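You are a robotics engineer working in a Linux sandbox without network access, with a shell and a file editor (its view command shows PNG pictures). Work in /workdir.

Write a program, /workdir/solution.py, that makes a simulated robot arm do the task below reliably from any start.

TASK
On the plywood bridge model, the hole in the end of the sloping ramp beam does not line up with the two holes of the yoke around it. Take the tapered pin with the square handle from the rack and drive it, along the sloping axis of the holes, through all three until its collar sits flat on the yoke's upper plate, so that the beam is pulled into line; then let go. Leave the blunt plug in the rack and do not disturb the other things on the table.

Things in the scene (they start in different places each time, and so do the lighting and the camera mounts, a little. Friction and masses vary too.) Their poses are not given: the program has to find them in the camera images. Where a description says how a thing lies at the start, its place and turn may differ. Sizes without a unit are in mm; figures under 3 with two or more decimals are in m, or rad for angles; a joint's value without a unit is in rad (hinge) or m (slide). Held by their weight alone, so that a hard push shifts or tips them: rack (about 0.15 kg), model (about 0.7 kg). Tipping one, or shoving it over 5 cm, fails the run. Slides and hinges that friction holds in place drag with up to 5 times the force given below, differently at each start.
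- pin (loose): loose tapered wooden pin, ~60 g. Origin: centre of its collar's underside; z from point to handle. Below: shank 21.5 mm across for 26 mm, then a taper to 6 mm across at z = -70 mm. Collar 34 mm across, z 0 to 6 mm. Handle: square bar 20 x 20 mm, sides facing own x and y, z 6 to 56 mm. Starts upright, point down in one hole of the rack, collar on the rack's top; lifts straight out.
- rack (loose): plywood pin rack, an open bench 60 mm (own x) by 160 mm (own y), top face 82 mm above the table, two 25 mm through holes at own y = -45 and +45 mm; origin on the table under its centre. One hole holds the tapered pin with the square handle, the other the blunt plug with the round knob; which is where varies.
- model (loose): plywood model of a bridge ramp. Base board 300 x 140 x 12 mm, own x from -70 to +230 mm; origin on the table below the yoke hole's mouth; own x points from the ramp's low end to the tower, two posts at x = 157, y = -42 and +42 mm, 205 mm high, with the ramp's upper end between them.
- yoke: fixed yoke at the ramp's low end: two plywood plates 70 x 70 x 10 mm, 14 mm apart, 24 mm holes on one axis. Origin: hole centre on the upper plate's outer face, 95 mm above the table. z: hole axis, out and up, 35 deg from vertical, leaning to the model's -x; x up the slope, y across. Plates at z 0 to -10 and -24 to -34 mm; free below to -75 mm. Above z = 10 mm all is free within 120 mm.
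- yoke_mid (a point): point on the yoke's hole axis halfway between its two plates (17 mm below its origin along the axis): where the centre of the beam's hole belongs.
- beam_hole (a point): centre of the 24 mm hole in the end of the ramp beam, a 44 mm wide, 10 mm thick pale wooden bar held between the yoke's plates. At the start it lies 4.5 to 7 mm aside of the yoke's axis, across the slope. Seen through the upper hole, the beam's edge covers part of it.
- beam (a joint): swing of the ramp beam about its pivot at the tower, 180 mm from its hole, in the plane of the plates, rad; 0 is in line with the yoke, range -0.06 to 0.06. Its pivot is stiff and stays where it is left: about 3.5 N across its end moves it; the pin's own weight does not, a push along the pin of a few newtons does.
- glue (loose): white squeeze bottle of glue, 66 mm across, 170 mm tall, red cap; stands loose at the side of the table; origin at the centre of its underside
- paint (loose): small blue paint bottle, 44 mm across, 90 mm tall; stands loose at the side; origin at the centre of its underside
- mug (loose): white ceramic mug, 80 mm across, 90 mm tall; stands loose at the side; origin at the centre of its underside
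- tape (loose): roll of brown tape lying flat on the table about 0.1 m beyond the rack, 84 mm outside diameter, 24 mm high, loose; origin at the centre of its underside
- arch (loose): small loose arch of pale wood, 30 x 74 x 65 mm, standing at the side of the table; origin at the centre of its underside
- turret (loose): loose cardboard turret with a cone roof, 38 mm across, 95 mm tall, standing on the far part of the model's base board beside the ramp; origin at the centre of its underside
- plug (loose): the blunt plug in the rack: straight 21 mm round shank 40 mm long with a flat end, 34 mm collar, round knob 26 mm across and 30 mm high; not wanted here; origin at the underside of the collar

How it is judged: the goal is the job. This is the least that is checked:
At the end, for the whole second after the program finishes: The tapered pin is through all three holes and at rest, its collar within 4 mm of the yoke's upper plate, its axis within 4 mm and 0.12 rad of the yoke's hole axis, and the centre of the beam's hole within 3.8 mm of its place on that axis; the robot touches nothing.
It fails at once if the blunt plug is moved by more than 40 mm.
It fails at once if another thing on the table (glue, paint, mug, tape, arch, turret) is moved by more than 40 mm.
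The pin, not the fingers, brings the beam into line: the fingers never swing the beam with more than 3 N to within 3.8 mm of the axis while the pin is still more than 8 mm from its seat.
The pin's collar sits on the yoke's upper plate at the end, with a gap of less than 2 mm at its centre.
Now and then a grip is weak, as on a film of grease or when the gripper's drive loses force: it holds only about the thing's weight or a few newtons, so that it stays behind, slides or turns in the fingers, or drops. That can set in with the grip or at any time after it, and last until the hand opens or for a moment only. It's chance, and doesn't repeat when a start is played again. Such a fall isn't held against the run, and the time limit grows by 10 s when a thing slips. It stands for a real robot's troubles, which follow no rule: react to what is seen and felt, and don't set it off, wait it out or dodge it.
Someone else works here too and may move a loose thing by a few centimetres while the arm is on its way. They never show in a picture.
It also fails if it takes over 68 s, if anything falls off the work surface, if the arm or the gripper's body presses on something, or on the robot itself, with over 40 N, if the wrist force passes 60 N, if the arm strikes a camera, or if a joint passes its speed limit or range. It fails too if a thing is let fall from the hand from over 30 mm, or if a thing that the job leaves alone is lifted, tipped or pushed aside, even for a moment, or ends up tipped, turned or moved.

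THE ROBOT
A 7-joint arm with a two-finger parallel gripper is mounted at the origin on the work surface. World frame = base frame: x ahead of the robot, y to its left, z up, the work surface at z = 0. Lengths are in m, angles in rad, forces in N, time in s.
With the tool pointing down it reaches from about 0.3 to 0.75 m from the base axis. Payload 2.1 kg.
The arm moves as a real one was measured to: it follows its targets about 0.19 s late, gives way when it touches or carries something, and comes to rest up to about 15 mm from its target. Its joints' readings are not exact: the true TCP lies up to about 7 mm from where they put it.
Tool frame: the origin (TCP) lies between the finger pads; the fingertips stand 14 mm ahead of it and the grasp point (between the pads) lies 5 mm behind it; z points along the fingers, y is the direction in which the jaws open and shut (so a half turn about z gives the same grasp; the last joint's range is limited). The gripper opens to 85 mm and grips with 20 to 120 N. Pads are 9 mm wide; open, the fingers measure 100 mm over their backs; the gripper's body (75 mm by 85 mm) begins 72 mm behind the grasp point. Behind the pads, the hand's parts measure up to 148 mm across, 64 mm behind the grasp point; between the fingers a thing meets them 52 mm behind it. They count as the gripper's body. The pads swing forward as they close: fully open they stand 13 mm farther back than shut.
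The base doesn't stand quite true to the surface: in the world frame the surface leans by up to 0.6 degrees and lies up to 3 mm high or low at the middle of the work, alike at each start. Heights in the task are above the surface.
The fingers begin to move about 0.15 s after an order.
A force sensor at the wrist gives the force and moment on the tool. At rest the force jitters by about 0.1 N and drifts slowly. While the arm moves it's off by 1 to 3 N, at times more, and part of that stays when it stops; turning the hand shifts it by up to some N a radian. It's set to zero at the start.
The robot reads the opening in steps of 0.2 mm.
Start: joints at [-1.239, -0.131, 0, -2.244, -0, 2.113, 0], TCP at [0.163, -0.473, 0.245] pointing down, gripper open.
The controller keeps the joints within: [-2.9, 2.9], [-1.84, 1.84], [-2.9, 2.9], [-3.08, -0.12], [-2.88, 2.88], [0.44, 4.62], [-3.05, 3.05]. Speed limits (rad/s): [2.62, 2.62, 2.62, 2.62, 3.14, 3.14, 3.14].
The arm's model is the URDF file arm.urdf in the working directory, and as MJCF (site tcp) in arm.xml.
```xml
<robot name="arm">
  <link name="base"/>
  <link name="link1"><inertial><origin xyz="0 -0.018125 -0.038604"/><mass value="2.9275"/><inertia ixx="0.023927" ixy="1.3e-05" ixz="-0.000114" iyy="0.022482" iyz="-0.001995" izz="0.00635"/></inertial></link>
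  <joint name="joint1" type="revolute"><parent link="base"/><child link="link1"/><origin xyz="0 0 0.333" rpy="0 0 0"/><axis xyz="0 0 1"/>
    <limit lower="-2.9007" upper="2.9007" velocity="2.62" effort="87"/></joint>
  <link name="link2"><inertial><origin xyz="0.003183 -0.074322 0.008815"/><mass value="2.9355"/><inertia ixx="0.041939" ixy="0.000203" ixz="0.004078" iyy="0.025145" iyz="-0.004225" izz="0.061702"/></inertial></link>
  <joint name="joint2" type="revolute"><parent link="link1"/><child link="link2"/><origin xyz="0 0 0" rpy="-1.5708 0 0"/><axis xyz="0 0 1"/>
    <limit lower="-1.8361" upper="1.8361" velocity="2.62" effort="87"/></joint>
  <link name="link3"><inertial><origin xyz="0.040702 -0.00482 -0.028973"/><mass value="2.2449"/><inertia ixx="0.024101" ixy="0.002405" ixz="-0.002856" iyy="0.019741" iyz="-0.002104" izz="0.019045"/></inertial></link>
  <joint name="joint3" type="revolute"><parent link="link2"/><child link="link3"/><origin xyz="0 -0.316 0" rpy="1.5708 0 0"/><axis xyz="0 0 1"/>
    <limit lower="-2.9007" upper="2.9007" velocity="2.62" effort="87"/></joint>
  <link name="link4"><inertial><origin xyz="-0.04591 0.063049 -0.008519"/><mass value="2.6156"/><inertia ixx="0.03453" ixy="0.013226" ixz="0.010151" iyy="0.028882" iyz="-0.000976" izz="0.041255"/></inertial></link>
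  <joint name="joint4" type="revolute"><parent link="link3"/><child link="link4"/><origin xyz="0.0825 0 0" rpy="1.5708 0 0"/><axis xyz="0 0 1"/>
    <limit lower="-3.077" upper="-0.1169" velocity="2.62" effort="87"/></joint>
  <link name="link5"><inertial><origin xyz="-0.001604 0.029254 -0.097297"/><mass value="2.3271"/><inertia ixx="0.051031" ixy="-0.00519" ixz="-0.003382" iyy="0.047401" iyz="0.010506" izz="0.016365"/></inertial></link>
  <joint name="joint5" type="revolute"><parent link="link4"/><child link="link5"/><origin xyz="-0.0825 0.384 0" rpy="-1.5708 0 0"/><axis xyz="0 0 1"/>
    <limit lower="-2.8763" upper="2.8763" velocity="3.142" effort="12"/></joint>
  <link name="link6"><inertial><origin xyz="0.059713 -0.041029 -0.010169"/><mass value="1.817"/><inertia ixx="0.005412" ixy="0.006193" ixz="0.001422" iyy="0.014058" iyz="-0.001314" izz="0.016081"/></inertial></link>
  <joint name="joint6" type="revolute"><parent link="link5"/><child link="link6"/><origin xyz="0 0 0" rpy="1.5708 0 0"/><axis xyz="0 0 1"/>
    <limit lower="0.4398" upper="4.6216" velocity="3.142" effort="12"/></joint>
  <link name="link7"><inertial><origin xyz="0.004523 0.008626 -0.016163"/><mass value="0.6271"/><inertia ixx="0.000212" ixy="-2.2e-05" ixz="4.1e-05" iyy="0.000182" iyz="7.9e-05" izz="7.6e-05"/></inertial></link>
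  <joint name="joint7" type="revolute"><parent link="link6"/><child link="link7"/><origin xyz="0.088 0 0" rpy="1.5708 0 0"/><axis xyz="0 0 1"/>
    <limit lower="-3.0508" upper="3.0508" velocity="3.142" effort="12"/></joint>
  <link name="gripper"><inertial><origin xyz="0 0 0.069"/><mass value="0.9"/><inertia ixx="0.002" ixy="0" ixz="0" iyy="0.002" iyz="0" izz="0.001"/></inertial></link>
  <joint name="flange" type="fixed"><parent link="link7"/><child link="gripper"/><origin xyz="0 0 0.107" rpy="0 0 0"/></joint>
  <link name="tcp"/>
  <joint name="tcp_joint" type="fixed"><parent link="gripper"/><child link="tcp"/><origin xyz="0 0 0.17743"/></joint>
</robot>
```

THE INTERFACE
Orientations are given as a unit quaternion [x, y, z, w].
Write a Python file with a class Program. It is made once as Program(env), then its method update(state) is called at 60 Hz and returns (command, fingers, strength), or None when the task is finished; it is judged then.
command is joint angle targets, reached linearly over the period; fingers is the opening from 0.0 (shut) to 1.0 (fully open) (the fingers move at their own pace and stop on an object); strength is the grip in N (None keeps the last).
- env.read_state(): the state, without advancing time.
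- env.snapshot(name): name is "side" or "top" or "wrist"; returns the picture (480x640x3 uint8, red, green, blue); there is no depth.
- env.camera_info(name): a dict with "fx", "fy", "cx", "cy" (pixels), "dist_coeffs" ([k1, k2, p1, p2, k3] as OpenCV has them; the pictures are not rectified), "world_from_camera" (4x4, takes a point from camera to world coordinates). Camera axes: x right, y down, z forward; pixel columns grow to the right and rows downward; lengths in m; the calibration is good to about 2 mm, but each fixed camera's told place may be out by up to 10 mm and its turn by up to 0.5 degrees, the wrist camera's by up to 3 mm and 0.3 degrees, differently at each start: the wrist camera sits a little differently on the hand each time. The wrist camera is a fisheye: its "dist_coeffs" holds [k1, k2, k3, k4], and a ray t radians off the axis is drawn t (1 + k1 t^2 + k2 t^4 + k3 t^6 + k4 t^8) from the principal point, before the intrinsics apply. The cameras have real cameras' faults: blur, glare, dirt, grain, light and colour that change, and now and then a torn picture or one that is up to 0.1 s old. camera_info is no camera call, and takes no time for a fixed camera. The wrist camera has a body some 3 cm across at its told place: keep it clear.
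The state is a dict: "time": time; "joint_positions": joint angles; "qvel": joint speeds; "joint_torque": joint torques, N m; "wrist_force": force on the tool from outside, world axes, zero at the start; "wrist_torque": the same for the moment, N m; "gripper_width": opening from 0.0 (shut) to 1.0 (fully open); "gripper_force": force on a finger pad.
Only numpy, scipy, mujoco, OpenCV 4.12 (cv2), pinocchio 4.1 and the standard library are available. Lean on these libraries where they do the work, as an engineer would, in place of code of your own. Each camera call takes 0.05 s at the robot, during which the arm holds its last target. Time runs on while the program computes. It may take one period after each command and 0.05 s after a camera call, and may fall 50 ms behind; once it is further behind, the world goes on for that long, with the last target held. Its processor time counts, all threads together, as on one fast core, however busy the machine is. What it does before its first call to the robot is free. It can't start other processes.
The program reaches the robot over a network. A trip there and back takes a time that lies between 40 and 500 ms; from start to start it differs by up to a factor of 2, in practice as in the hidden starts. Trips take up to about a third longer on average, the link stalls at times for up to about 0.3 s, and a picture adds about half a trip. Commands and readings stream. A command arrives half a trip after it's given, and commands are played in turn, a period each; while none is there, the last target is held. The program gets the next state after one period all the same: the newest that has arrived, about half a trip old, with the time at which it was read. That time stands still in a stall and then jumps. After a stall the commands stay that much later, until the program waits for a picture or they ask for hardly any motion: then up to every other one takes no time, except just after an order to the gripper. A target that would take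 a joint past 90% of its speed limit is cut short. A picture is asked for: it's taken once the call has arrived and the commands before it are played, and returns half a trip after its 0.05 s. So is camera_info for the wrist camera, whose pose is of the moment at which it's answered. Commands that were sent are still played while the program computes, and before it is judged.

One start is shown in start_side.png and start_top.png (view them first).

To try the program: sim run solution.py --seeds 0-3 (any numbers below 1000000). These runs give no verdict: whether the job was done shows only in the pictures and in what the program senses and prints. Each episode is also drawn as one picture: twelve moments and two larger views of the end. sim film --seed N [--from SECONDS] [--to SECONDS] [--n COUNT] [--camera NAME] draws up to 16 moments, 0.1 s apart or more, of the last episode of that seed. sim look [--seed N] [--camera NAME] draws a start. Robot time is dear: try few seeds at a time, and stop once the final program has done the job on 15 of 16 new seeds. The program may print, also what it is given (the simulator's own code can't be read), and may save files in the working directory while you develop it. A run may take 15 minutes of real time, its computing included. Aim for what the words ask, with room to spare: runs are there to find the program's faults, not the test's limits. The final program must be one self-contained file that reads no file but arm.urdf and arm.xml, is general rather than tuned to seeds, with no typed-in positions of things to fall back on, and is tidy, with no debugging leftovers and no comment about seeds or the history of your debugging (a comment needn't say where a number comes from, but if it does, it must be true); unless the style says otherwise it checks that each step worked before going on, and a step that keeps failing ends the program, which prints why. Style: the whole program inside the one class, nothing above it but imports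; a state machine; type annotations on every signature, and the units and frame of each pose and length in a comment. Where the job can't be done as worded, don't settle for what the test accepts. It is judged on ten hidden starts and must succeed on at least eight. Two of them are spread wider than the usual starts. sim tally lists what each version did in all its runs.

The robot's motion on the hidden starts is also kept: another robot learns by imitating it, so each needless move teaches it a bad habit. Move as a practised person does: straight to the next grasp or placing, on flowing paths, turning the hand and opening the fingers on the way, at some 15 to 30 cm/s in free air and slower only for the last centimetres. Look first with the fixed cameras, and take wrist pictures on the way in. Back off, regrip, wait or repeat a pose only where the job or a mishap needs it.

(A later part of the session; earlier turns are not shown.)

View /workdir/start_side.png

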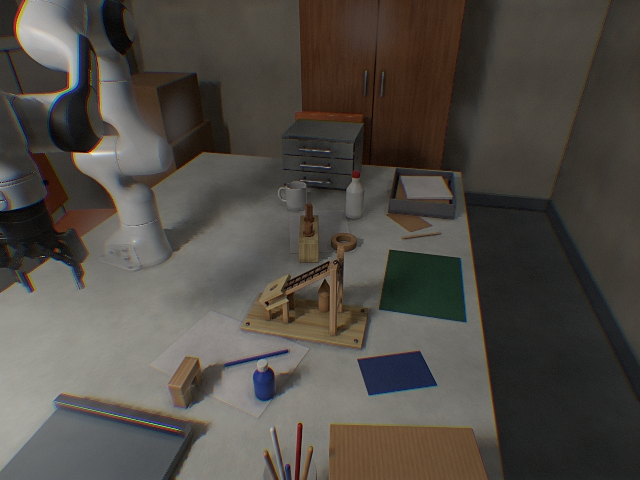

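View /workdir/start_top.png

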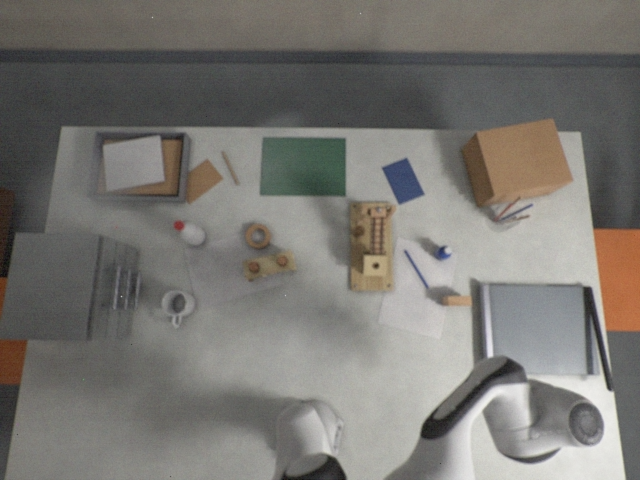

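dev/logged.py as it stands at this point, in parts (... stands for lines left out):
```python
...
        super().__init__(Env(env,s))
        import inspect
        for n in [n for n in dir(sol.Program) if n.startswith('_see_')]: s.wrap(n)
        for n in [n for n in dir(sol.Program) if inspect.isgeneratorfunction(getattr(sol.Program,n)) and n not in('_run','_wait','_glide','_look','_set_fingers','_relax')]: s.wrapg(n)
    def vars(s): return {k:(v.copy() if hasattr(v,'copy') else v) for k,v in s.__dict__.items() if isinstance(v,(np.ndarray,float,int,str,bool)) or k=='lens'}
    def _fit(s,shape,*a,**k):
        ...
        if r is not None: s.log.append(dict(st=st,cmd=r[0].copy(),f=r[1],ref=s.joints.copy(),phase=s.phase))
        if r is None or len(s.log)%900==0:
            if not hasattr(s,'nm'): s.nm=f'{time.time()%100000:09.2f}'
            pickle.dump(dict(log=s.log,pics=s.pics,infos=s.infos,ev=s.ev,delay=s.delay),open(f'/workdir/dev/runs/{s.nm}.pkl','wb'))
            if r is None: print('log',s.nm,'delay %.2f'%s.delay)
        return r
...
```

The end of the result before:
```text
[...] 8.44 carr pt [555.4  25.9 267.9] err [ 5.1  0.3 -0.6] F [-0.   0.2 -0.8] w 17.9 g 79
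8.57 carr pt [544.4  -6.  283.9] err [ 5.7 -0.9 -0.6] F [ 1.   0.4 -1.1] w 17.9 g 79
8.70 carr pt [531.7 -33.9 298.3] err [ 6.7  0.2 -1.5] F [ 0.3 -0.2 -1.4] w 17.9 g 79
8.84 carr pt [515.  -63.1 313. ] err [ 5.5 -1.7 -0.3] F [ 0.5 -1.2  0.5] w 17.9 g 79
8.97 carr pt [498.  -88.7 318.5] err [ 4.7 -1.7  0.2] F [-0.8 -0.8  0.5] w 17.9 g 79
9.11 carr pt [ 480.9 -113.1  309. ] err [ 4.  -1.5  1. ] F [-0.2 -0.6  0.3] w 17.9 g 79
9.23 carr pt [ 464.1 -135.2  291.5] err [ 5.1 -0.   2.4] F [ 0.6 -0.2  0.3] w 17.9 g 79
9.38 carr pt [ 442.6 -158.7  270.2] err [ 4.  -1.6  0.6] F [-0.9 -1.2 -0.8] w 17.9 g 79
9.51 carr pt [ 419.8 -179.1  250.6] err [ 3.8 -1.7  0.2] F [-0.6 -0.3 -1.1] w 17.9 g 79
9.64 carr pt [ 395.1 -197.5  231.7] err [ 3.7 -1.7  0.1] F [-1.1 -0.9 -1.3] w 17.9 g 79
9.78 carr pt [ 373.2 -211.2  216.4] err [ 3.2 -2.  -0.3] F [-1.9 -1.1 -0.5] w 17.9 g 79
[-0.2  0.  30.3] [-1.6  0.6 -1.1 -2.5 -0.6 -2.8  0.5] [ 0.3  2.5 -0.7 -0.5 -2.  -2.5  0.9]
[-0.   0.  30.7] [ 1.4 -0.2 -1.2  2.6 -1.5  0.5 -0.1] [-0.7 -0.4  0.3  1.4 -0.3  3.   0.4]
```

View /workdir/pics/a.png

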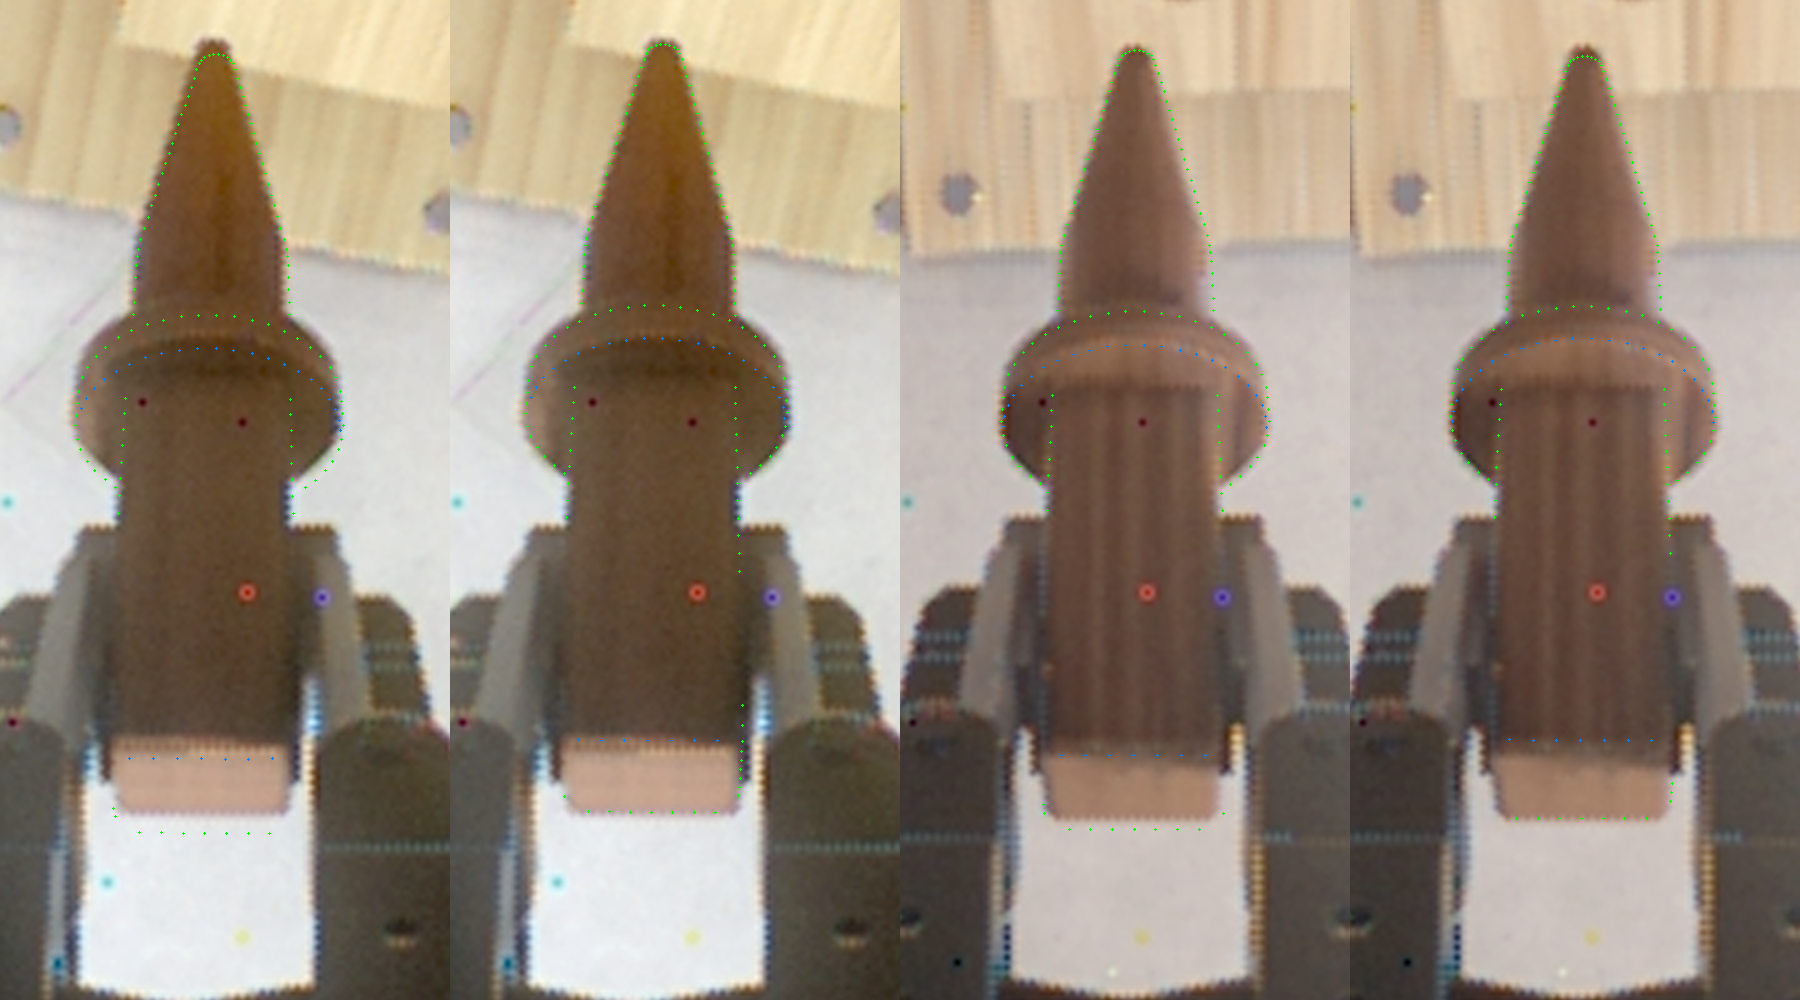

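```bash
cd /workdir; python - <<'E'
import sys;sys.path.insert(0,'dev')
from ed import Ed
e=Ed()
e.r('''            "survey": self._survey, "find_in_rack": self._find_in_rack, "line_up": self._line_up,
            "grasp": self._grasp, "carry": self._carry, "aim": self._aim, "drive": self._drive,
            "release": self._release, "inspect": self._inspect}''','''            "survey": self._survey, "find_in_rack": self._find_in_rack, "find_fallen": self._find_fallen,
            "line_up": self._line_up, "grasp": self._grasp, "carry": self._carry, "aim": self._aim,
            "drive": self._drive, "release": self._release, "inspect": self._inspect}''')
e.r('''        self.command = self.joints.copy()
        name,''','''        self.command = self.joints.copy()
        self.home = self._tool()
        info = self.env.camera_info("wrist")
        self.lens = self._camera_matrix(info), np.asarray(info["dist_coeffs"], float)
        self.told_mount = self.mount = self._inverse(self.home) @ info["world_from_camera"]
        name,''')
e.r('''        self.opening = self.STROKE  # m
''','''        self.home = np.eye(4)  # world_from_tool at the start, out of the top camera's way
        self.posture = self.POSTURE.copy()  # rad, with the hand turned to the side that suits the layout
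        self.opening = self.STROKE  # m
''')
e.r('''        self.pin_from_tool = np.eye(4)  #''','''        self.plug = np.eye(4)  # world_from_plug
        self.place = "rack"  # where the pin is, or was taken from: "rack", "table" or "yoke"
        self.vantages = itertools.cycle((0.0, -0.9, -1.8))  # rad, hand's turns when looking for a fallen pin
        self.pin_from_tool = np.eye(4)  #''')
e.r("self.load = 0.0  # N carried","self.held = False")
e.r("force + (0, 0, self.load)","force + (0, 0, self.PIN_WEIGHT * self.held)")
e.m('_survey','''
    def _survey(self) -> Steps:
        """Finds the model and the rack in the top camera."""
        if np.linalg.norm((self._tool() - self.home)[:3, 3]) > 0.05:
            raised = self._tool(self.joints)
            raised[2, 3] = 0.33
            yield from self._glide([(raised, self.FAST), (self._pose((0, 0, 0.08)) @ self.home, self.FAST)])
        asked = self.env.read_state()["time"]
        image = self.env.snapshot("top")
        self.delay = float(np.clip(self.env.read_state()["time"] - asked - 0.02, 0.1, 0.6))
        board, board_score = self._find_slab(image, 0.012, (0.30, 0.14), None)
        self.model = board @ self._pose((-0.08, 0, 0))
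        self.rack, rack_score = self._find_slab(image, 0.082, (0.06, 0.16), board)
        if min(board_score, rack_score) < 0.08:
            yield from self._wait(0.2)
            return "survey", "the top camera does not show the model and the rack"
        self.posture[6] = np.copysign(self.POSTURE[6], (self._inverse(self.model) @ self.rack)[1, 3])
        return "carry" if self.held else "find_in_rack", ""
''')
e.m('_find_in_rack','''
    def _find_in_rack(self) -> Steps:
        """Looks down at the rack to tell the pin from the plug and see how its handle is turned."""
        self.opening, self.place = self.OPENING, "rack"
        turn = np.arctan2(self.rack[1, 3], self.rack[0, 3]) - self.posture[6]
        above = self._pose(self.rack[:3, 3] + (0, 0, 0.225), (0, 0, turn)) @ self._hold(0.4)
        yield from self._glide([(above, self.FAST)])
        if not (yield from self._observe(self._see_rack)):
            return "survey", "the rack is not where it was"
        self._see_model(0.55)
        if not self._see_pin_in_rack():
            self.pin = self.rack
            return "find_fallen", "the pin is not in the rack"
        return "line_up", ""

    def _find_fallen(self) -> Steps:
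        """Looks for the pin lying near where it was lost, from another side each time."""
        self.opening, self.place = self.OPENING, "table"
        spot = self.pin[:3, 3] * (1, 1, 0)
        turn = np.arctan2(spot[1], spot[0]) - self.posture[6] - next(self.vantages) * np.sign(self.posture[6])
        above = self._pose(spot + (0, 0, 0.27), (0, 0, turn)) @ self.down @ self._pose((0.06, 0, 0))
        raised = self._tool(self.joints)
        raised[2, 3] = max(raised[2, 3], 0.24)
        yield from self._glide([(raised, self.FAST), (above, self.FAST)])
        yield from self._look()
        self._see_model(0.55)
        self._see_rack(0.55)
        if self._see_pin_lying(0.24):
            return "line_up", ""
        if self._see_pin_in_rack():
            self.place = "rack"
            return "line_up", ""
        return "find_fallen", "the fallen pin is not in sight"
''')
e.m('_line_up','''
    def _line_up(self) -> Steps:
        """Brings the open fingers just over the handle and looks again."""
        grasp = self._plan_grasp()
        over = self._pose(0.06 * self._way_out()) @ grasp
        yield from self._glide(self._route(self._tool(self.joints), over), 0.45)
        before = self.pin
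        sight, search = {"rack": (lambda: self._see_rack() and self._see_pin_in_rack(), "find_in_rack"),
                         "table": (lambda: self._see_pin_lying(0.04), "find_fallen"),
                         "yoke": (lambda: self._see_model() and self._see_pin_in_yoke(), "find_fallen")}[self.place]
        if not (yield from self._observe(sight)):
            return search, "the pin is not under the hand"
        self.pin = max(self._sides(), key=lambda side: side[:3, 0] @ before[:3, 0])
        if np.linalg.norm((self.pin - before)[:3, 3]) > 0.014 or np.abs(self.pin - before)[:3, :3].max() > 0.3:
            return "line_up", "the pin has been moved"
        return "grasp", ""
''')
e.m('_grasp','''
    def _grasp(self) -> Steps:
        """Comes down around the handle and closes on it."""
        grasp = self.pin @ self.pin_from_tool
        rest = self.state["wrist_force"].copy()

        def untouched() -> bool:
            return np.linalg.norm(self.state["wrist_force"] - rest) < 8.0

        legs = [(self._pose(0.025 * self._way_out()) @ grasp, 0.15), (grasp, self.SLOW)]
        mishap = "the fingers ran into something"
        if (yield from self._glide(legs, 0.35, untouched)):
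            yield from self._close()
            if self._holding() and np.linalg.norm((self._tool() - grasp)[:3, 3]) < 0.008:
                self.held = True
                self.pin_from_tool = self._hold(*self._grasp_terms(self._inverse(self.pin) @ self._tool()))
                if self.place != "yoke":
                    return "carry", ""
                seen = self._inverse(self._yoke()) @ self.pin
                self.roll = float(np.arctan2(seen[1, 0], seen[0, 0]))
                return "drive", ""
            mishap = "the fingers did not close on the handle"
            yield from self._open()
        return "line_up", mishap
''')
e.m('_carry','''
    def _carry(self) -> Steps:
        """Lifts the pin clear and swings it onto the yoke's axis."""
        self.roll, _ = self._plan_roll(self.pin_from_tool, self.joints)
        start = self._tool(self.joints)
        rise = max((0.232 if self.place == "rack" else 0.19) - start[2, 3], 0.0)  # m
        legs = [(self._pose((0, 0, share * rise)) @ start, speed)
                for share, speed in ((0.25, 0.12), (0.6, 0.2), (1.0, 0.25))]
        legs += self._route(legs[-1][0], self._on_axis(self.SIGHT_GAP))
        if (yield from self._glide(legs, watch=self._still_held)):
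            return "aim", ""
        in_hole = self.place == "rack" and np.linalg.norm((self.pin - self.rack)[:2, 3]) < 0.07
        return "find_in_rack" if in_hole else "find_fallen", "the pin slipped out of the fingers"
''')
e.m('_aim','''
    def _aim(self) -> Steps:
        """Looks at pin and yoke together, and lines the pin up again if it is far off the axis."""
        seen = yield from self._observe(self._see_pin_in_hand)
        if not self._still_held():
            return "find_fallen", "the pin slipped out of the fingers"
        if not seen:
            return "aim", "the pin cannot be made out in the fingers"
        if not (self._see_model() or (yield from self._observe(self._see_model))):
            return "survey", "the model is not where it was"
        self._see_beam()
        point = self._point_in_yoke()
        askew = np.linalg.norm(np.cross(self.pin[:3, 2], self._yoke()[:3, 2]))  # rad
        if np.hypot(*point[:2]) < 0.03 and 0.02 < point[2] < 0.075 and askew < 0.15:
            return "drive", ""
        self.roll, _ = self._plan_roll(self.pin_from_tool, self.joints)
        yield from self._glide(self._route(self._tool(self.joints), self._on_axis(self.SIGHT_GAP)), 0.4)
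        return "aim", "the pin has turned in the fingers" if askew >= 0.15 else "the model has been moved"
''')
e.r('''        yoke = self.model @ self.model_from_yoke
        first = -self._point_in_yoke()[2]
        depths = np.r_[first, np.arange(max(-0.008, first + 0.012), self.SHANK + 0.04, 0.008)]  # m, of the point
''','''        yoke = self._yoke()
        first = -self._point_in_yoke()[2]
        depths = np.r_[first, np.arange(max(-0.01, first + 0.012), self.SHANK + 0.035, 0.008)]  # m, of the point
''')
e.r('''        deepest, since, outcome = first, self.state["time"], ""
        while not outcome:
''','''        deepest, since = first, self.state["time"]
        while True:
''')
a=e.s.index('''            if not self._holding():
                outcome = "lost"''');b=e.s.index("    def _release(")
e.s=e.s[:a]+'''            stalled = self.state["time"] - since if push > 6.0 else 0.0  # s
            if depth < 0.03 and (stalled > 0.08 or not self._holding()):
                yield from self._relax()
                yield from self._glide([(self._on_axis(self.SIGHT_GAP), 0.12)], 0.4)
                return "aim", "the pin's point did not go in"
            if depth > self.SHANK - 0.005 and stalled > 0.2:
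                return "release", ""
            if depth > 0.04 and (not self._holding() or point[0] < -0.012):
                return "release", "the pin slipped in the fingers"
            if push > self.MAX_PUSH or lag > 0.07 or here >= depths[-1]:
                return "release", "the pin stopped short of its seat"

'''+e.s[b:]
e.m('_release','''
    def _release(self) -> Steps:
        """Lets go and backs away along the axis."""
        yield from self._relax()
        self.pin, self.place = self._tool() @ self._inverse(self.pin_from_tool), "yoke"
        yield from self._open()
        yield from self._glide([(self._pose(0.06 * self._yoke()[:3, 2]) @ self._tool(self.joints), 0.18)], 0.4)
        return "inspect", ""
''')
e.m('_inspect','''
    def _inspect(self) -> Steps:
        """Checks that the collar lies on the plate."""
        if not (yield from self._observe(lambda: self._see_model() and self._see_pin_in_yoke())):
            return "find_fallen", "the pin is not in the yoke"
        gap = (self._inverse(self._yoke()) @ self.pin)[2, 3]
        if gap > 0.002:
            return "line_up", f"the collar stands {1000 * gap:.0f} mm off the plate"
        return "done", ""
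''')
e.r('''    def _hold(self, slant''','''    def _yoke(self) -> np.ndarray:
        """world_from_yoke."""
        return self.model @ self.model_from_yoke

    def _way_out(self) -> np.ndarray:
        """The direction (world axes) from which the fingers come to the handle."""
        return np.array([0.0, 0.0, 1.0]) if self.place == "table" else self.pin[:3, 2]

    def _sides(self) -> list[np.ndarray]:
        """The poses (world_from_pin) from whose x side the pin may be gripped.

        A lying pin is taken from above; the closing jaws roll its handle square."""
        if self.place != "table":
            return [self.pin @ self._pose(turn=(0, 0, quarter * np.pi / 2)) for quarter in range(4)]
        return [self.pin @ self._pose(turn=(0, 0, np.arctan2(self.pin[2, 1], self.pin[2, 0])))]

    def _hold(self, slant''')
e.s=e.s.replace("return self.model @ self.model_from_yoke @ pin @","return self._yoke() @ pin @").replace("self._inverse(self.model @ self.model_from_yoke)","self._inverse(self._yoke())").replace("seat = self.model @ self.model_from_yoke @","seat = self._yoke() @")
e.m('_plan_grasp','''
    def _plan_grasp(self) -> np.ndarray:
        """Chooses the side and slant of the grasp and returns it as world_from_tool."""
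        if self.place == "table":  # the fingertips stop 8 mm past the handle's axis, short of the table
            holds = [(self._hold(slant, (0.019 * np.sin(slant) + 0.0045 * np.cos(slant) - 0.008, 0, 0.035)), price)
                     for slant, price in ((0.95, 0.0), (0.75, 0.3), (1.15, 0.5), (1.35, 1.5))]
            twists = (0.0, -0.2, 0.2)  # rad, which the closing jaws take out
        else:
            holds = [(self._hold(slant), price) for slant, price in ((0.52, 0.0), (0.35, 0.8), (0.17, 2.0))]
            twists = (0.0,)
        options = []
        for hold, price in holds:
            later = 0.0 if self.place == "yoke" else self._plan_roll(hold, self.posture)[1]
            for side, twist in itertools.product(self._sides(), twists):
                grasp = self._pose((0, 0, 0.03), (twist, 0, 0)) @ self._pose((0, 0, -0.03)) @ hold
                cost, joints = self._price(side @ grasp, 0.03, self.joints)
                options.append((cost + later + price + 5 * abs(twist) + 0.4 * abs(joints[6] - self.joints[6]),
                                side, grasp))
        cost, self.pin, self.pin_from_tool = min(options, key=lambda option: option[0])
        if cost >= self.BARRED:
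            raise self.Failure("no grasp of the pin is within reach and clear of the other things")
        return self.pin @ self.pin_from_tool
''')
e.m('_plan_roll','''
    def _plan_roll(self, pin_from_tool: np.ndarray, start: np.ndarray) -> tuple[float, float]:
        """The best turn (rad) of the pin about the yoke's axis, coming from joints start, and its cost."""
        options = []
        for roll in np.radians(np.arange(-180, 180, 15)):
            seat = self._yoke() @ self._pose(turn=(0, 0, roll))
            cost, joints = self._price(seat @ pin_from_tool, 0.02, start)
            if cost < self.BARRED:
                cost += self._price(seat @ self._pose((0, 0, self.SHANK + self.SIGHT_GAP)) @ pin_from_tool,
                                    0.02, joints)[0]
            options.append((cost + 0.2 * abs(joints[6] - start[6]) + 0.2 * abs(joints[4]), roll))
        cost, roll = min(options)
        return roll, cost
''')
e.m('_price','''
    def _price(self, tool: np.ndarray, room: float, start: np.ndarray) -> tuple[float, np.ndarray]:
        """Cost of world_from_tool for nearing joint limits or things (room in m), and its joints."""
        joints = self._reach(tool, start)
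        margin = min((joints - self.LOWER).min(), (self.UPPER - joints).min())
        clearance = self._clearance(tool, self.HAND[2:])
        if margin < 0.06 or clearance < 0.003 or np.abs(self._tool(joints) - tool).max() > 1e-3:
            return self.BARRED, joints
        return 5 * max(0.3 - margin, 0) + 60 * max(room - clearance, 0), joints
''')
e.r('''        for shape, pose in ((self.model_shape + self.ramp_shape, self.model), (self.rack_shape, self.rack)):
''','''        for shape, pose in ((self.model_shape + self.ramp_shape, self.model), (self.rack_shape, self.rack),
                            (self.plug_shape, self.plug)):
''')
e.r("to the table, the model and the rack.","to the table, model, rack and plug.")
e.m('_route','''
    def _route(self, start: np.ndarray, goal: np.ndarray) -> list[tuple[np.ndarray, float]]:
        """Legs from start to goal (world_from_tool), bowed in front of or over the things in between."""
        spheres = self.HAND
        if self.held:
            point = self._apply(self._inverse(self.pin_from_tool), np.array([0, 0, -self.SHANK]))
            spheres = np.vstack([spheres, np.r_[point, 0.005]])
        first = self._reach(start, self.joints)
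        last = self._reach(goal, first)
        room = min(0.035, self._clearance(start, spheres), self._clearance(goal, spheres)) - 0.008
        halfway = self._tool((first + last) / 2)
        options = []
        for back, rise in ((0, 0), (0.03, 0.01), (0, 0.04), (0.06, 0.02), (0.05, 0.06), (0, 0.1), (0.06, 0.12)):
            via = self._pose(self.model[:3, :3] @ (-back, 0, rise)) @ halfway
            cost, middle = self._price(via, 0.0, (first + last) / 2)
            path = np.vstack([np.linspace(first, middle, 7), np.linspace(middle, last, 7)])
            clearance = min(self._clearance(self._tool(joints), spheres) for joints in path)
            options.append((clearance - (cost >= self.BARRED), via))
            if options[-1][0] > room:
                break
        return [(max(options, key=lambda option: option[0])[1], self.FAST), (goal, self.FAST)]
''')
e.m('_nearest_quarter','')
e.r('''            near = np.linalg.norm(pinocchio.log3(self._tool(knots[-1])[:3, :3].T @ tool[:3, :3])) < 0.8
            joints = self._solve(tool, knots[-1]) if near else self._price(tool, 0.0)[1]
''','''            joints = self._reach(tool, knots[-1])
''')
e.r('''    def _solve(self''','''    def _reach(self, tool: np.ndarray, start: np.ndarray) -> np.ndarray:
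        """Joints (rad) for world_from_tool in the working posture, the last one within half a turn of zero."""
        seed = self.posture.copy()
        seed[0] = np.arctan2(tool[1, 3], tool[0, 3])
        seed[6] = seed[0] - np.arctan2(tool[1, 0], tool[0, 0])
        joints = self._solve(tool, seed)
        joints[6] = (joints[6] + np.pi) % (2 * np.pi) - np.pi
        return joints

    def _solve(self''')
import re
e.r("def _reach(self, tool: np.ndarray, start: np.ndarray)","def _reach(self, tool: np.ndarray)")
e.r("room: float, start: np.ndarray) -> tuple[float, np.ndarray]","room: float) -> tuple[float, np.ndarray]")
for a,b in [("self._reach(tool, start)","self._reach(tool)"),("self._reach(tool, knots[-1])","self._reach(tool)"),("self._reach(start, self.joints)","self._reach(start)"),("self._reach(goal, first)","self._reach(goal)"),("0.03, self.joints)","0.03)"),("0.02, start)","0.02)"),("pin_from_tool,\n                                    0.02, joints)[0]","pin_from_tool, 0.02)[0]"),("0.0, (first + last) / 2)","0.0)"),("seed = self.posture.copy()","seed = self.POSTURE.copy()")]: e.r(a,b)
e.r("    MAX_PUSH =","    BARRED = 100.0  # cost of a pose that is out of reach or touches something\n    MAX_PUSH =")
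e.m('_set_fingers','''
    def _close(self) -> Steps:
        """Closes the fingers and waits until they have come to rest."""
        self.opening = 0.0
        self._servo(self.joints, np.zeros(7))
        start = since = self.state["time"]
        narrowest = self._width()
        while self.state["time"] < start + self.delay + 1.5:
            yield
            if self._width() < narrowest - 0.0005 or narrowest > self.OPENING - 0.004:
                narrowest, since = self._width(), self.state["time"]
            if self.state["time"] > since + (0.04 if self._holding() else 0.3):
                return

    def _open(self) -> Steps:
        """Opens the fingers and waits until they are off the handle."""
        self.opening, self.held = self.OPENING, False
        start = self.state["time"]
        while self._width() < self.HANDLE + 0.008:
            if self.state["time"] > start + self.delay + 3.0:
                raise self.Failure("the fingers do not open")
            yield
''')
e.m('_holding','''
    def _holding(self) -> bool:
        """Whether the fingers stand as far apart as the handle is wide."""
        return abs(self._width() - self.HANDLE) < 0.004

    def _still_held(self) -> bool:
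        """Follows the carried pin, and keeps its last place when the fingers lose it."""
        self.held = self.held and self._holding()
        if self.held:
            self.pin = self._tool() @ self._inverse(self.pin_from_tool)
        return self.held
''')
e.r('''        self.ramp_shape = [self._box((35, -28, -24), (192, 28, -4), yoke)]  # covers the beam at any swing''','''        self.ramp_shape = [self._box((35, -28, -24), (192, 28, -4), yoke),  # covers the beam at any swing
                           self._box((85, 28, 10), (140, 68, 107))]  # covers the turret''')
e.r('''    def _look(self)''','''    def _observe(self, sight: Callable[[], bool]) -> Steps:
        """Looks until sight is satisfied, twice at most: a picture may be torn or dazzled."""
        for _ in range(2):
            yield from self._look()
            if sight():
                return True
        return False

    def _look(self)''')
e.r('''                              mixed[..., 1] / (mixed[..., 0] + 6))
''','''                              mixed[..., 1] / (mixed[..., 0] + 6))
        if self.place == "rack" and self.opening == self.OPENING:
            self._see_pads()
''')
e.r("yield from self._wait(0.1)\n        image","yield from self._wait(0.07)\n        image")
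e.r('''        left, right = (self._darkness(self.view.tool, (-0.0045, side * (self._width() / 2 + 0.0005)
                                                       + offsets[:, None], z), 0.0013) for side in (1, -1))''','''        shade = np.log(self.view.brightness + 6)
        left, right = (self._dip(shade, self.view.tool, (-0.0045, y + offsets[:, None], z), 0.0013)
                       for y in np.array([1, -1]) * (self._width() / 2 + 0.0005))''')
e.m('_see_rack','''
    def _see_rack(self, enough: float = 0.45) -> bool:
        """Updates the rack's pose if enough of its outline is found."""
        rack, match = self._locate(self.rack_shape, self.rack, ())
        if match > enough:
            self.rack = rack
        return match > enough
''')
e.m('_see_model','''
    def _see_model(self, enough: float = 0.45) -> bool:
        """Updates the model's pose if enough of its outline is found."""
        blockers = [(self.ramp_shape, self.model), (self.pin_shape, self.pin), (self.rack_shape[:3], self.rack)]
        model, match = self._locate(self.model_shape, self.model, blockers)
        if match > enough:
            self.model = model
        return match > enough
''')
e.m('_see_pin_in_yoke','''
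    def _see_pin_in_yoke(self) -> bool:
        """Finds the pin standing in the yoke: seated, or part of the way in and sagging down the slope."""
        plates = [(self.model_shape[1:3], self.model)]
        seen = self._inverse(self._yoke()) @ self.pin
        roll = self._pose(turn=(0, 0, np.arctan2(seen[1, 0], seen[0, 0])))
        pin, match = self._fit(self.pin_shape[:2], self._yoke() @ roll, (0.0005, 0.0005, 0.002, 0.015, 0.015, 0.05))
        if match < 0.75:
            starts = [self._yoke() @ self._pose(turn=(side, -sag, 0)) @ roll
                      for sag in (0, 0.08, 0.16, 0.24) for side in (-0.1, 0, 0.1)]
            shifts = np.outer(np.linspace(0, 0.048, 25), (0, 0, 1))
            for guess in self._search(self.pin_shape[:2], starts, shifts, plates, 4):
                proud, better = self._fit(self.pin_shape, guess, (0.0015, 0.0015, 0.003, 0.05, 0.05, 0.15),
                                          blockers=plates)
                if better > match + 0.08:
                    pin, match = proud, better
        return self._accept_pin(pin, match)

    def _see_pin_lying(self, span: float) -> bool:
        """Finds the pin lying on the table or the model's board within span (m) of its last place."""
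        centre = self._apply(self._inverse(self.rack), self.pin[:3, 3]) * (1, 1, 0) + (0, 0, 0.017)
        steps = np.arange(-span, span, 0.006 if span > 0.1 else 0.003)
        shifts = np.stack(np.meshgrid([0], steps, steps), -1).reshape(-1, 3)
        starts = [self.rack @ self._pose(centre, (0, 0, yaw)) @ self._pose(turn=(0, -np.pi / 2, 0))
                  for yaw in np.radians(np.arange(0, 360, 12))]
        fits = [self._fit(self.pin_shape, guess @ self._pose(turn=(0, 0, roll)),
                          (0.005, 0.008, 0.008, 0.15, 0.12, 0.3), (9, 6, 4, 3, 2, 2))
                for guess in self._search(self.pin_shape, starts, shifts, (), 5) for roll in (0, np.pi / 4)]
        return bool(fits) and self._accept_pin(*max(fits, key=lambda fit: fit[1]))

    def _accept_pin(self, pin: np.ndarray, match: float) -> bool:
        """Takes pin (world_from_pin) if it fits the edges and the handle is of the pin's red wood."""
        core = self._project(self._apply(self._camera_from(pin), np.outer(np.linspace(0.01, 0.05, 9), (0, 0, 1))))
        found = match > 0.5 and np.median(self._sample(self.view.redness, core[None])) > 0.25
        if found:
            self.pin = pin
        return found
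''')
e.r('''self._support(self.plug_shape, other), turns[np.argmax(scores)]))
        _, guess = max(options, key=lambda option: option[0])
        self.pin, match = self._fit(self.pin_shape[:2], guess, (0.001, 0.001, 0.0007, 0.01, 0.01, 0.15),
                                    reaches=(4, 3, 2, 2), blockers=top)
        return match > 0.5
''','''self._support(self.plug_shape, other), turns[np.argmax(scores)], other))
        _, guess, self.plug = max(options, key=lambda option: option[0])
        return self._accept_pin(*self._fit(self.pin_shape[:2], guess, (0.001, 0.001, 0.0007, 0.01, 0.01, 0.15),
                                           (4, 3, 2, 2)))
''')
e.r("        top = [(self.rack_shape[:1], self.rack)]\n","")
e.r('''        self.pin_from_tool = self._inverse(pin) @ self.view.tool
        return match > 0.45
''','''        if not self._accept_pin(pin, match):
            return False
        self.pin_from_tool = self._inverse(pin) @ self.view.tool
        return True
''')
e.r("starts = [pin_for(self._hold(slant)) for slant in np.radians(np.arange(-20, 76, 4))]","starts = [pin_for(self._hold(slant)) for slant in np.radians(np.arange(-20, 100, 4))]")
e.r("np.linspace(-0.012, 0.012, 13), [0]","np.linspace(-0.018, 0.012, 16), [0]")
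e.r('''        darkness = sum(self._darkness(self.model @ self.model_from_yoke, (x, rail + aside, -0.006), 0.004)
                       for rail in (-0.012, 0.012))
''','''        dips = sum(self._dip(self.view.redness, self._yoke(), (x, rail + aside, -0.006), 0.004)
                   for rail in (-0.012, 0.012))
''')
e.r("offsets[darkness.argmax()]","offsets[dips.argmax()]")
e.m('_darkness','''
    def _dip(self, image: np.ndarray, frame: np.ndarray, lines: tuple[Any, Any, Any], flank: float) -> np.ndarray:
        """How much lower the image is on each line than flank (m) to either side of it along y.

        lines holds x, y and z (m) in frame (world_from_frame), broadcast to one row per line."""
        points = np.dstack(np.broadcast_arrays(*lines))
        left, middle, right = (
            self._sample(image, self._project(self._apply(self._camera_from(frame), points + (0, y, 0))))
            for y in (flank, 0, -flank))
        return (np.minimum(left, right) - middle).mean(1)
''')
e.r("span = np.linspace(-0.06, 0.06, 25)","span = np.linspace(-0.075, 0.075, 26)")
e.r("within some 6 cm","within some 7 cm")
e.r('''        points, normals = outline.points[outline.rim][::3]''','''        if outline.rim.sum() < 60:
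            return last, 0.0
        points, normals = outline.points[outline.rim][::3]''')
e.w()
s=open('dev/logged.py').read()
s=s.replace("'_set_fingers',","'_close','_open','_observe',")
open('dev/logged.py','w').write(s)
E
cat > dev/t6.py <<'E'
import sys;sys.path.insert(0,'/workdir/dev')
from tr import *
for k in sys.argv[1:]:
    D=load(k);print('==',k)
    p=at(D,1);p.posture[6]=np.copysign(2.1,(np.linalg.inv(p.model)@p.rack)[1,3]);print('top',show(p.model));t=time.process_time();p._see_rack();p._see_model(.55);p._see_pin_in_rack();t1=time.process_time();p.joints=p.joints*[1,1,1,1,1,1,np.sign(p.posture[6])];g=p._plan_grasp();print('t',t1-t,time.process_time()-t1,'slant',p._grasp_terms(p.pin_from_tool)[0],np.round(p._reach(g),2).tolist())
    p.roll,c=p._plan_roll(p.pin_from_tool,p._reach(g));p.held=True;a=p._pose((0,0,.12))@g;b=p._on_axis(.045);r=p._route(a,b)
    print('roll',np.degrees(p.roll),c,np.round(p._reach(b),2).tolist(),'via',(r[0][0]-p._tool((p._reach(a)+p._reach(b))/2))[:3,3]*1e3)
    print('\n'.join(p.ev))
    for i,x in enumerate(D['pics']):
        if x['phase'] in('_aim','_inspect'):
            p=at(D,i,'after');p._see_beam();print(show(p.model),p.ev[-1])
E
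OMP_NUM_THREADS=1 python dev/t6.py -5 -4 -3 -2 -1
```

```text
== -5
top [ 435.2 -170.6    0. ][0. 0. 4.]
t 0.16275041999999995 0.035595810000000006 slant 0.52 [0.24, 0.41, -0.0, -1.9, -0.46, 1.95, 2.47]
roll -180.0 0.049277137934169525 [-0.46, -0.48, 0.0, -2.68, 0.06, 2.29, 2.59] via [-0.3  0.2 40. ]
    _see_pads None [] [ 0. -0. -0.][0.
    _see_rack True [0.8, 0.79] [567.4  72.6   3.9][ -0.8  -0.5 -23.5]
    _see_model True [0.84, 0.72] [ 444.6 -166.4    5.8][-0.4 -0.4  3.2]
    _see_pin_in_rack True [0.93] [549.   32.6  86.4][ -0.7  -0.8 -22.8]
[ 436.7 -169.     5.2][-1.2  0.1  3.6]     _see_beam None [] -6.5 point [-8.6 -7.8 43.6]
[ 437.1 -168.4    4.5][-1.2 -0.2  3.7]     _see_beam None [] -6.0 point [-2.3 -3.7  9.7]
[ 437.1 -168.4    4.5][-1.2 -0.2  3.7]     _see_beam None [] -3.0 point [ 25.1  -3.1 -26.1]
== -4
top [491.7 131.6   0. ][  0.   0. -12.]
t 0.15659746000000008 0.0367888999999999 slant 0.52 [-0.28, 0.17, 0.0, -2.31, 0.81, 2.44, -2.0]
roll 165.0 0.12660492721237215 [0.33, -0.41, 0.0, -2.68, 0.05, 2.43, -2.4] via [-0.4  0.6 40. ]
    _see_pads None [] [0.  0.4 0. ][0.
    _see_rack True [0.82, 0.35] [ 526.  -114.6    4.9][ -1.   -0.2 -22.3]
    _see_model True [0.73, 0.37] [487.1 121.8  -0.8][ -0.9  -0.6 -13.4]
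    _see_pin_in_rack True [0.82] [543.1 -71.3  86.2][-1.3  0.3 61.6]
[485.1 133.1   5. ][ -0.4   0.2 -13. ]     _see_beam None [] -6.5 point [ 0.6 -0.5 35.5]
[485.7 133.4   5.3][ -0.5  -0.2 -13.3]     _see_beam None [] -2.5 point [-2.5 -2.7 -9.8]
== -3
top [448.1 192.1   0. ][  0.   0. -16.]
t 0.08373929000000002 0.036697720000000045 slant 0.52 [-0.49, 0.03, 0.0, -2.48, 0.76, 2.36, -2.17]
roll 165.0 0.03764552093432695 [0.52, -0.43, 0.0, -2.69, 0.02, 2.42, -2.13] via [  0.   0. 100.]
    _see_pads None [] [0.  0.6 0. ][0.
    _see_rack True [0.83, 0.39] [ 424.1 -100.2    5.7][-0.9  0.2 33.2]
    _see_model False [] [448.1 192.1   0. ][  0.   0. -16.]
    _see_pin_in_rack True [0.95] [ 448.6 -136.1   88.2][-1.   0.3 62. ]
[449.1 192.7   2.8][ -0.4   0.2 -15.7]     _see_beam None [] -6.5 point [-4.3 -0.6 42. ]
[450.6 193.1   2.4][ -0.6  -0.4 -15.9]     _see_beam None [] -3.0 point [-2.2 -2.1 -5.3]
== -2
top [ 438.1 -192.1    0. ][ 0.  0. 16.]
t 0.17281831999999997 0.03713969000000006 slant 0.52 [0.35, 0.49, -0.0, -1.78, -0.46, 1.91, 2.43]
roll -180.0 0.04647628581631435 [-0.57, -0.38, 0.0, -2.61, 0.09, 2.29, 2.23] via [-48.1 -13.8  60. ]
    _see_pads None [] [ 0.  -1.8 -0. ]
    _see_rack True [0.82, 0.36] [569.5  52.1   3.8][-1.1 -0.2  1.2]
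    _see_model False [0.52, 0.37] [ 438.1 -192.1    0. ][ 0.  0. 16.]
    _see_pin_in_rack True [0.85] [568.2  98.7  85. ][-1.1  0.3 74.6]
[ 446.9 -215.9    4.5][-1.   0.2 16.3]     _see_beam None [] -6.0 point [-6.8 21.7 38. ]
[ 446.5 -215.9    4.9][-1.2  0.2 16.1]     _see_beam None [] -7.0 point [-0.7 -1.9 45.2]
[ 447.1 -214.8    5. ][-1.1  0.1 16.3]     _see_beam None [] -2.5 point [-4.8 -2.  -8.7]
== -1
top [ 525.8 -121.1    0. ][0. 0. 8.]
t 0.18122494999999983 0.03782954000000016 slant 0.52 [0.35, 0.52, 0.0, -1.72, -0.36, 1.81, 2.59]
roll -180.0 0.024079473339377443 [-0.33, -0.25, -0.0, -2.49, 0.06, 2.33, 2.59] via [-50.   -8.6  59.4]
    _see_pads None [] [-0.   1.1  0. ]
    _see_rack True [0.78, 0.38] [557.   58.6   4. ][-1.1 -0.3  3.6]
    _see_model True [0.83, 0.45] [ 529.1 -131.     4.5][-0.4 -0.7 10.3]
    _see_pin_in_rack True [0.79] [553.6 105.3  85.2][-1.2  0.2 61.3]
[ 522.6 -133.7    5. ][-1.2 -0.4 10.3]     _see_beam None [] -5.5 point [-1.7  8.4 35.1]
[ 522.7 -133.2    4.9][-1.4 -0.7 10.4]     _see_beam None [] -3.0 point [-2.8 -1.5 -6.3]
```

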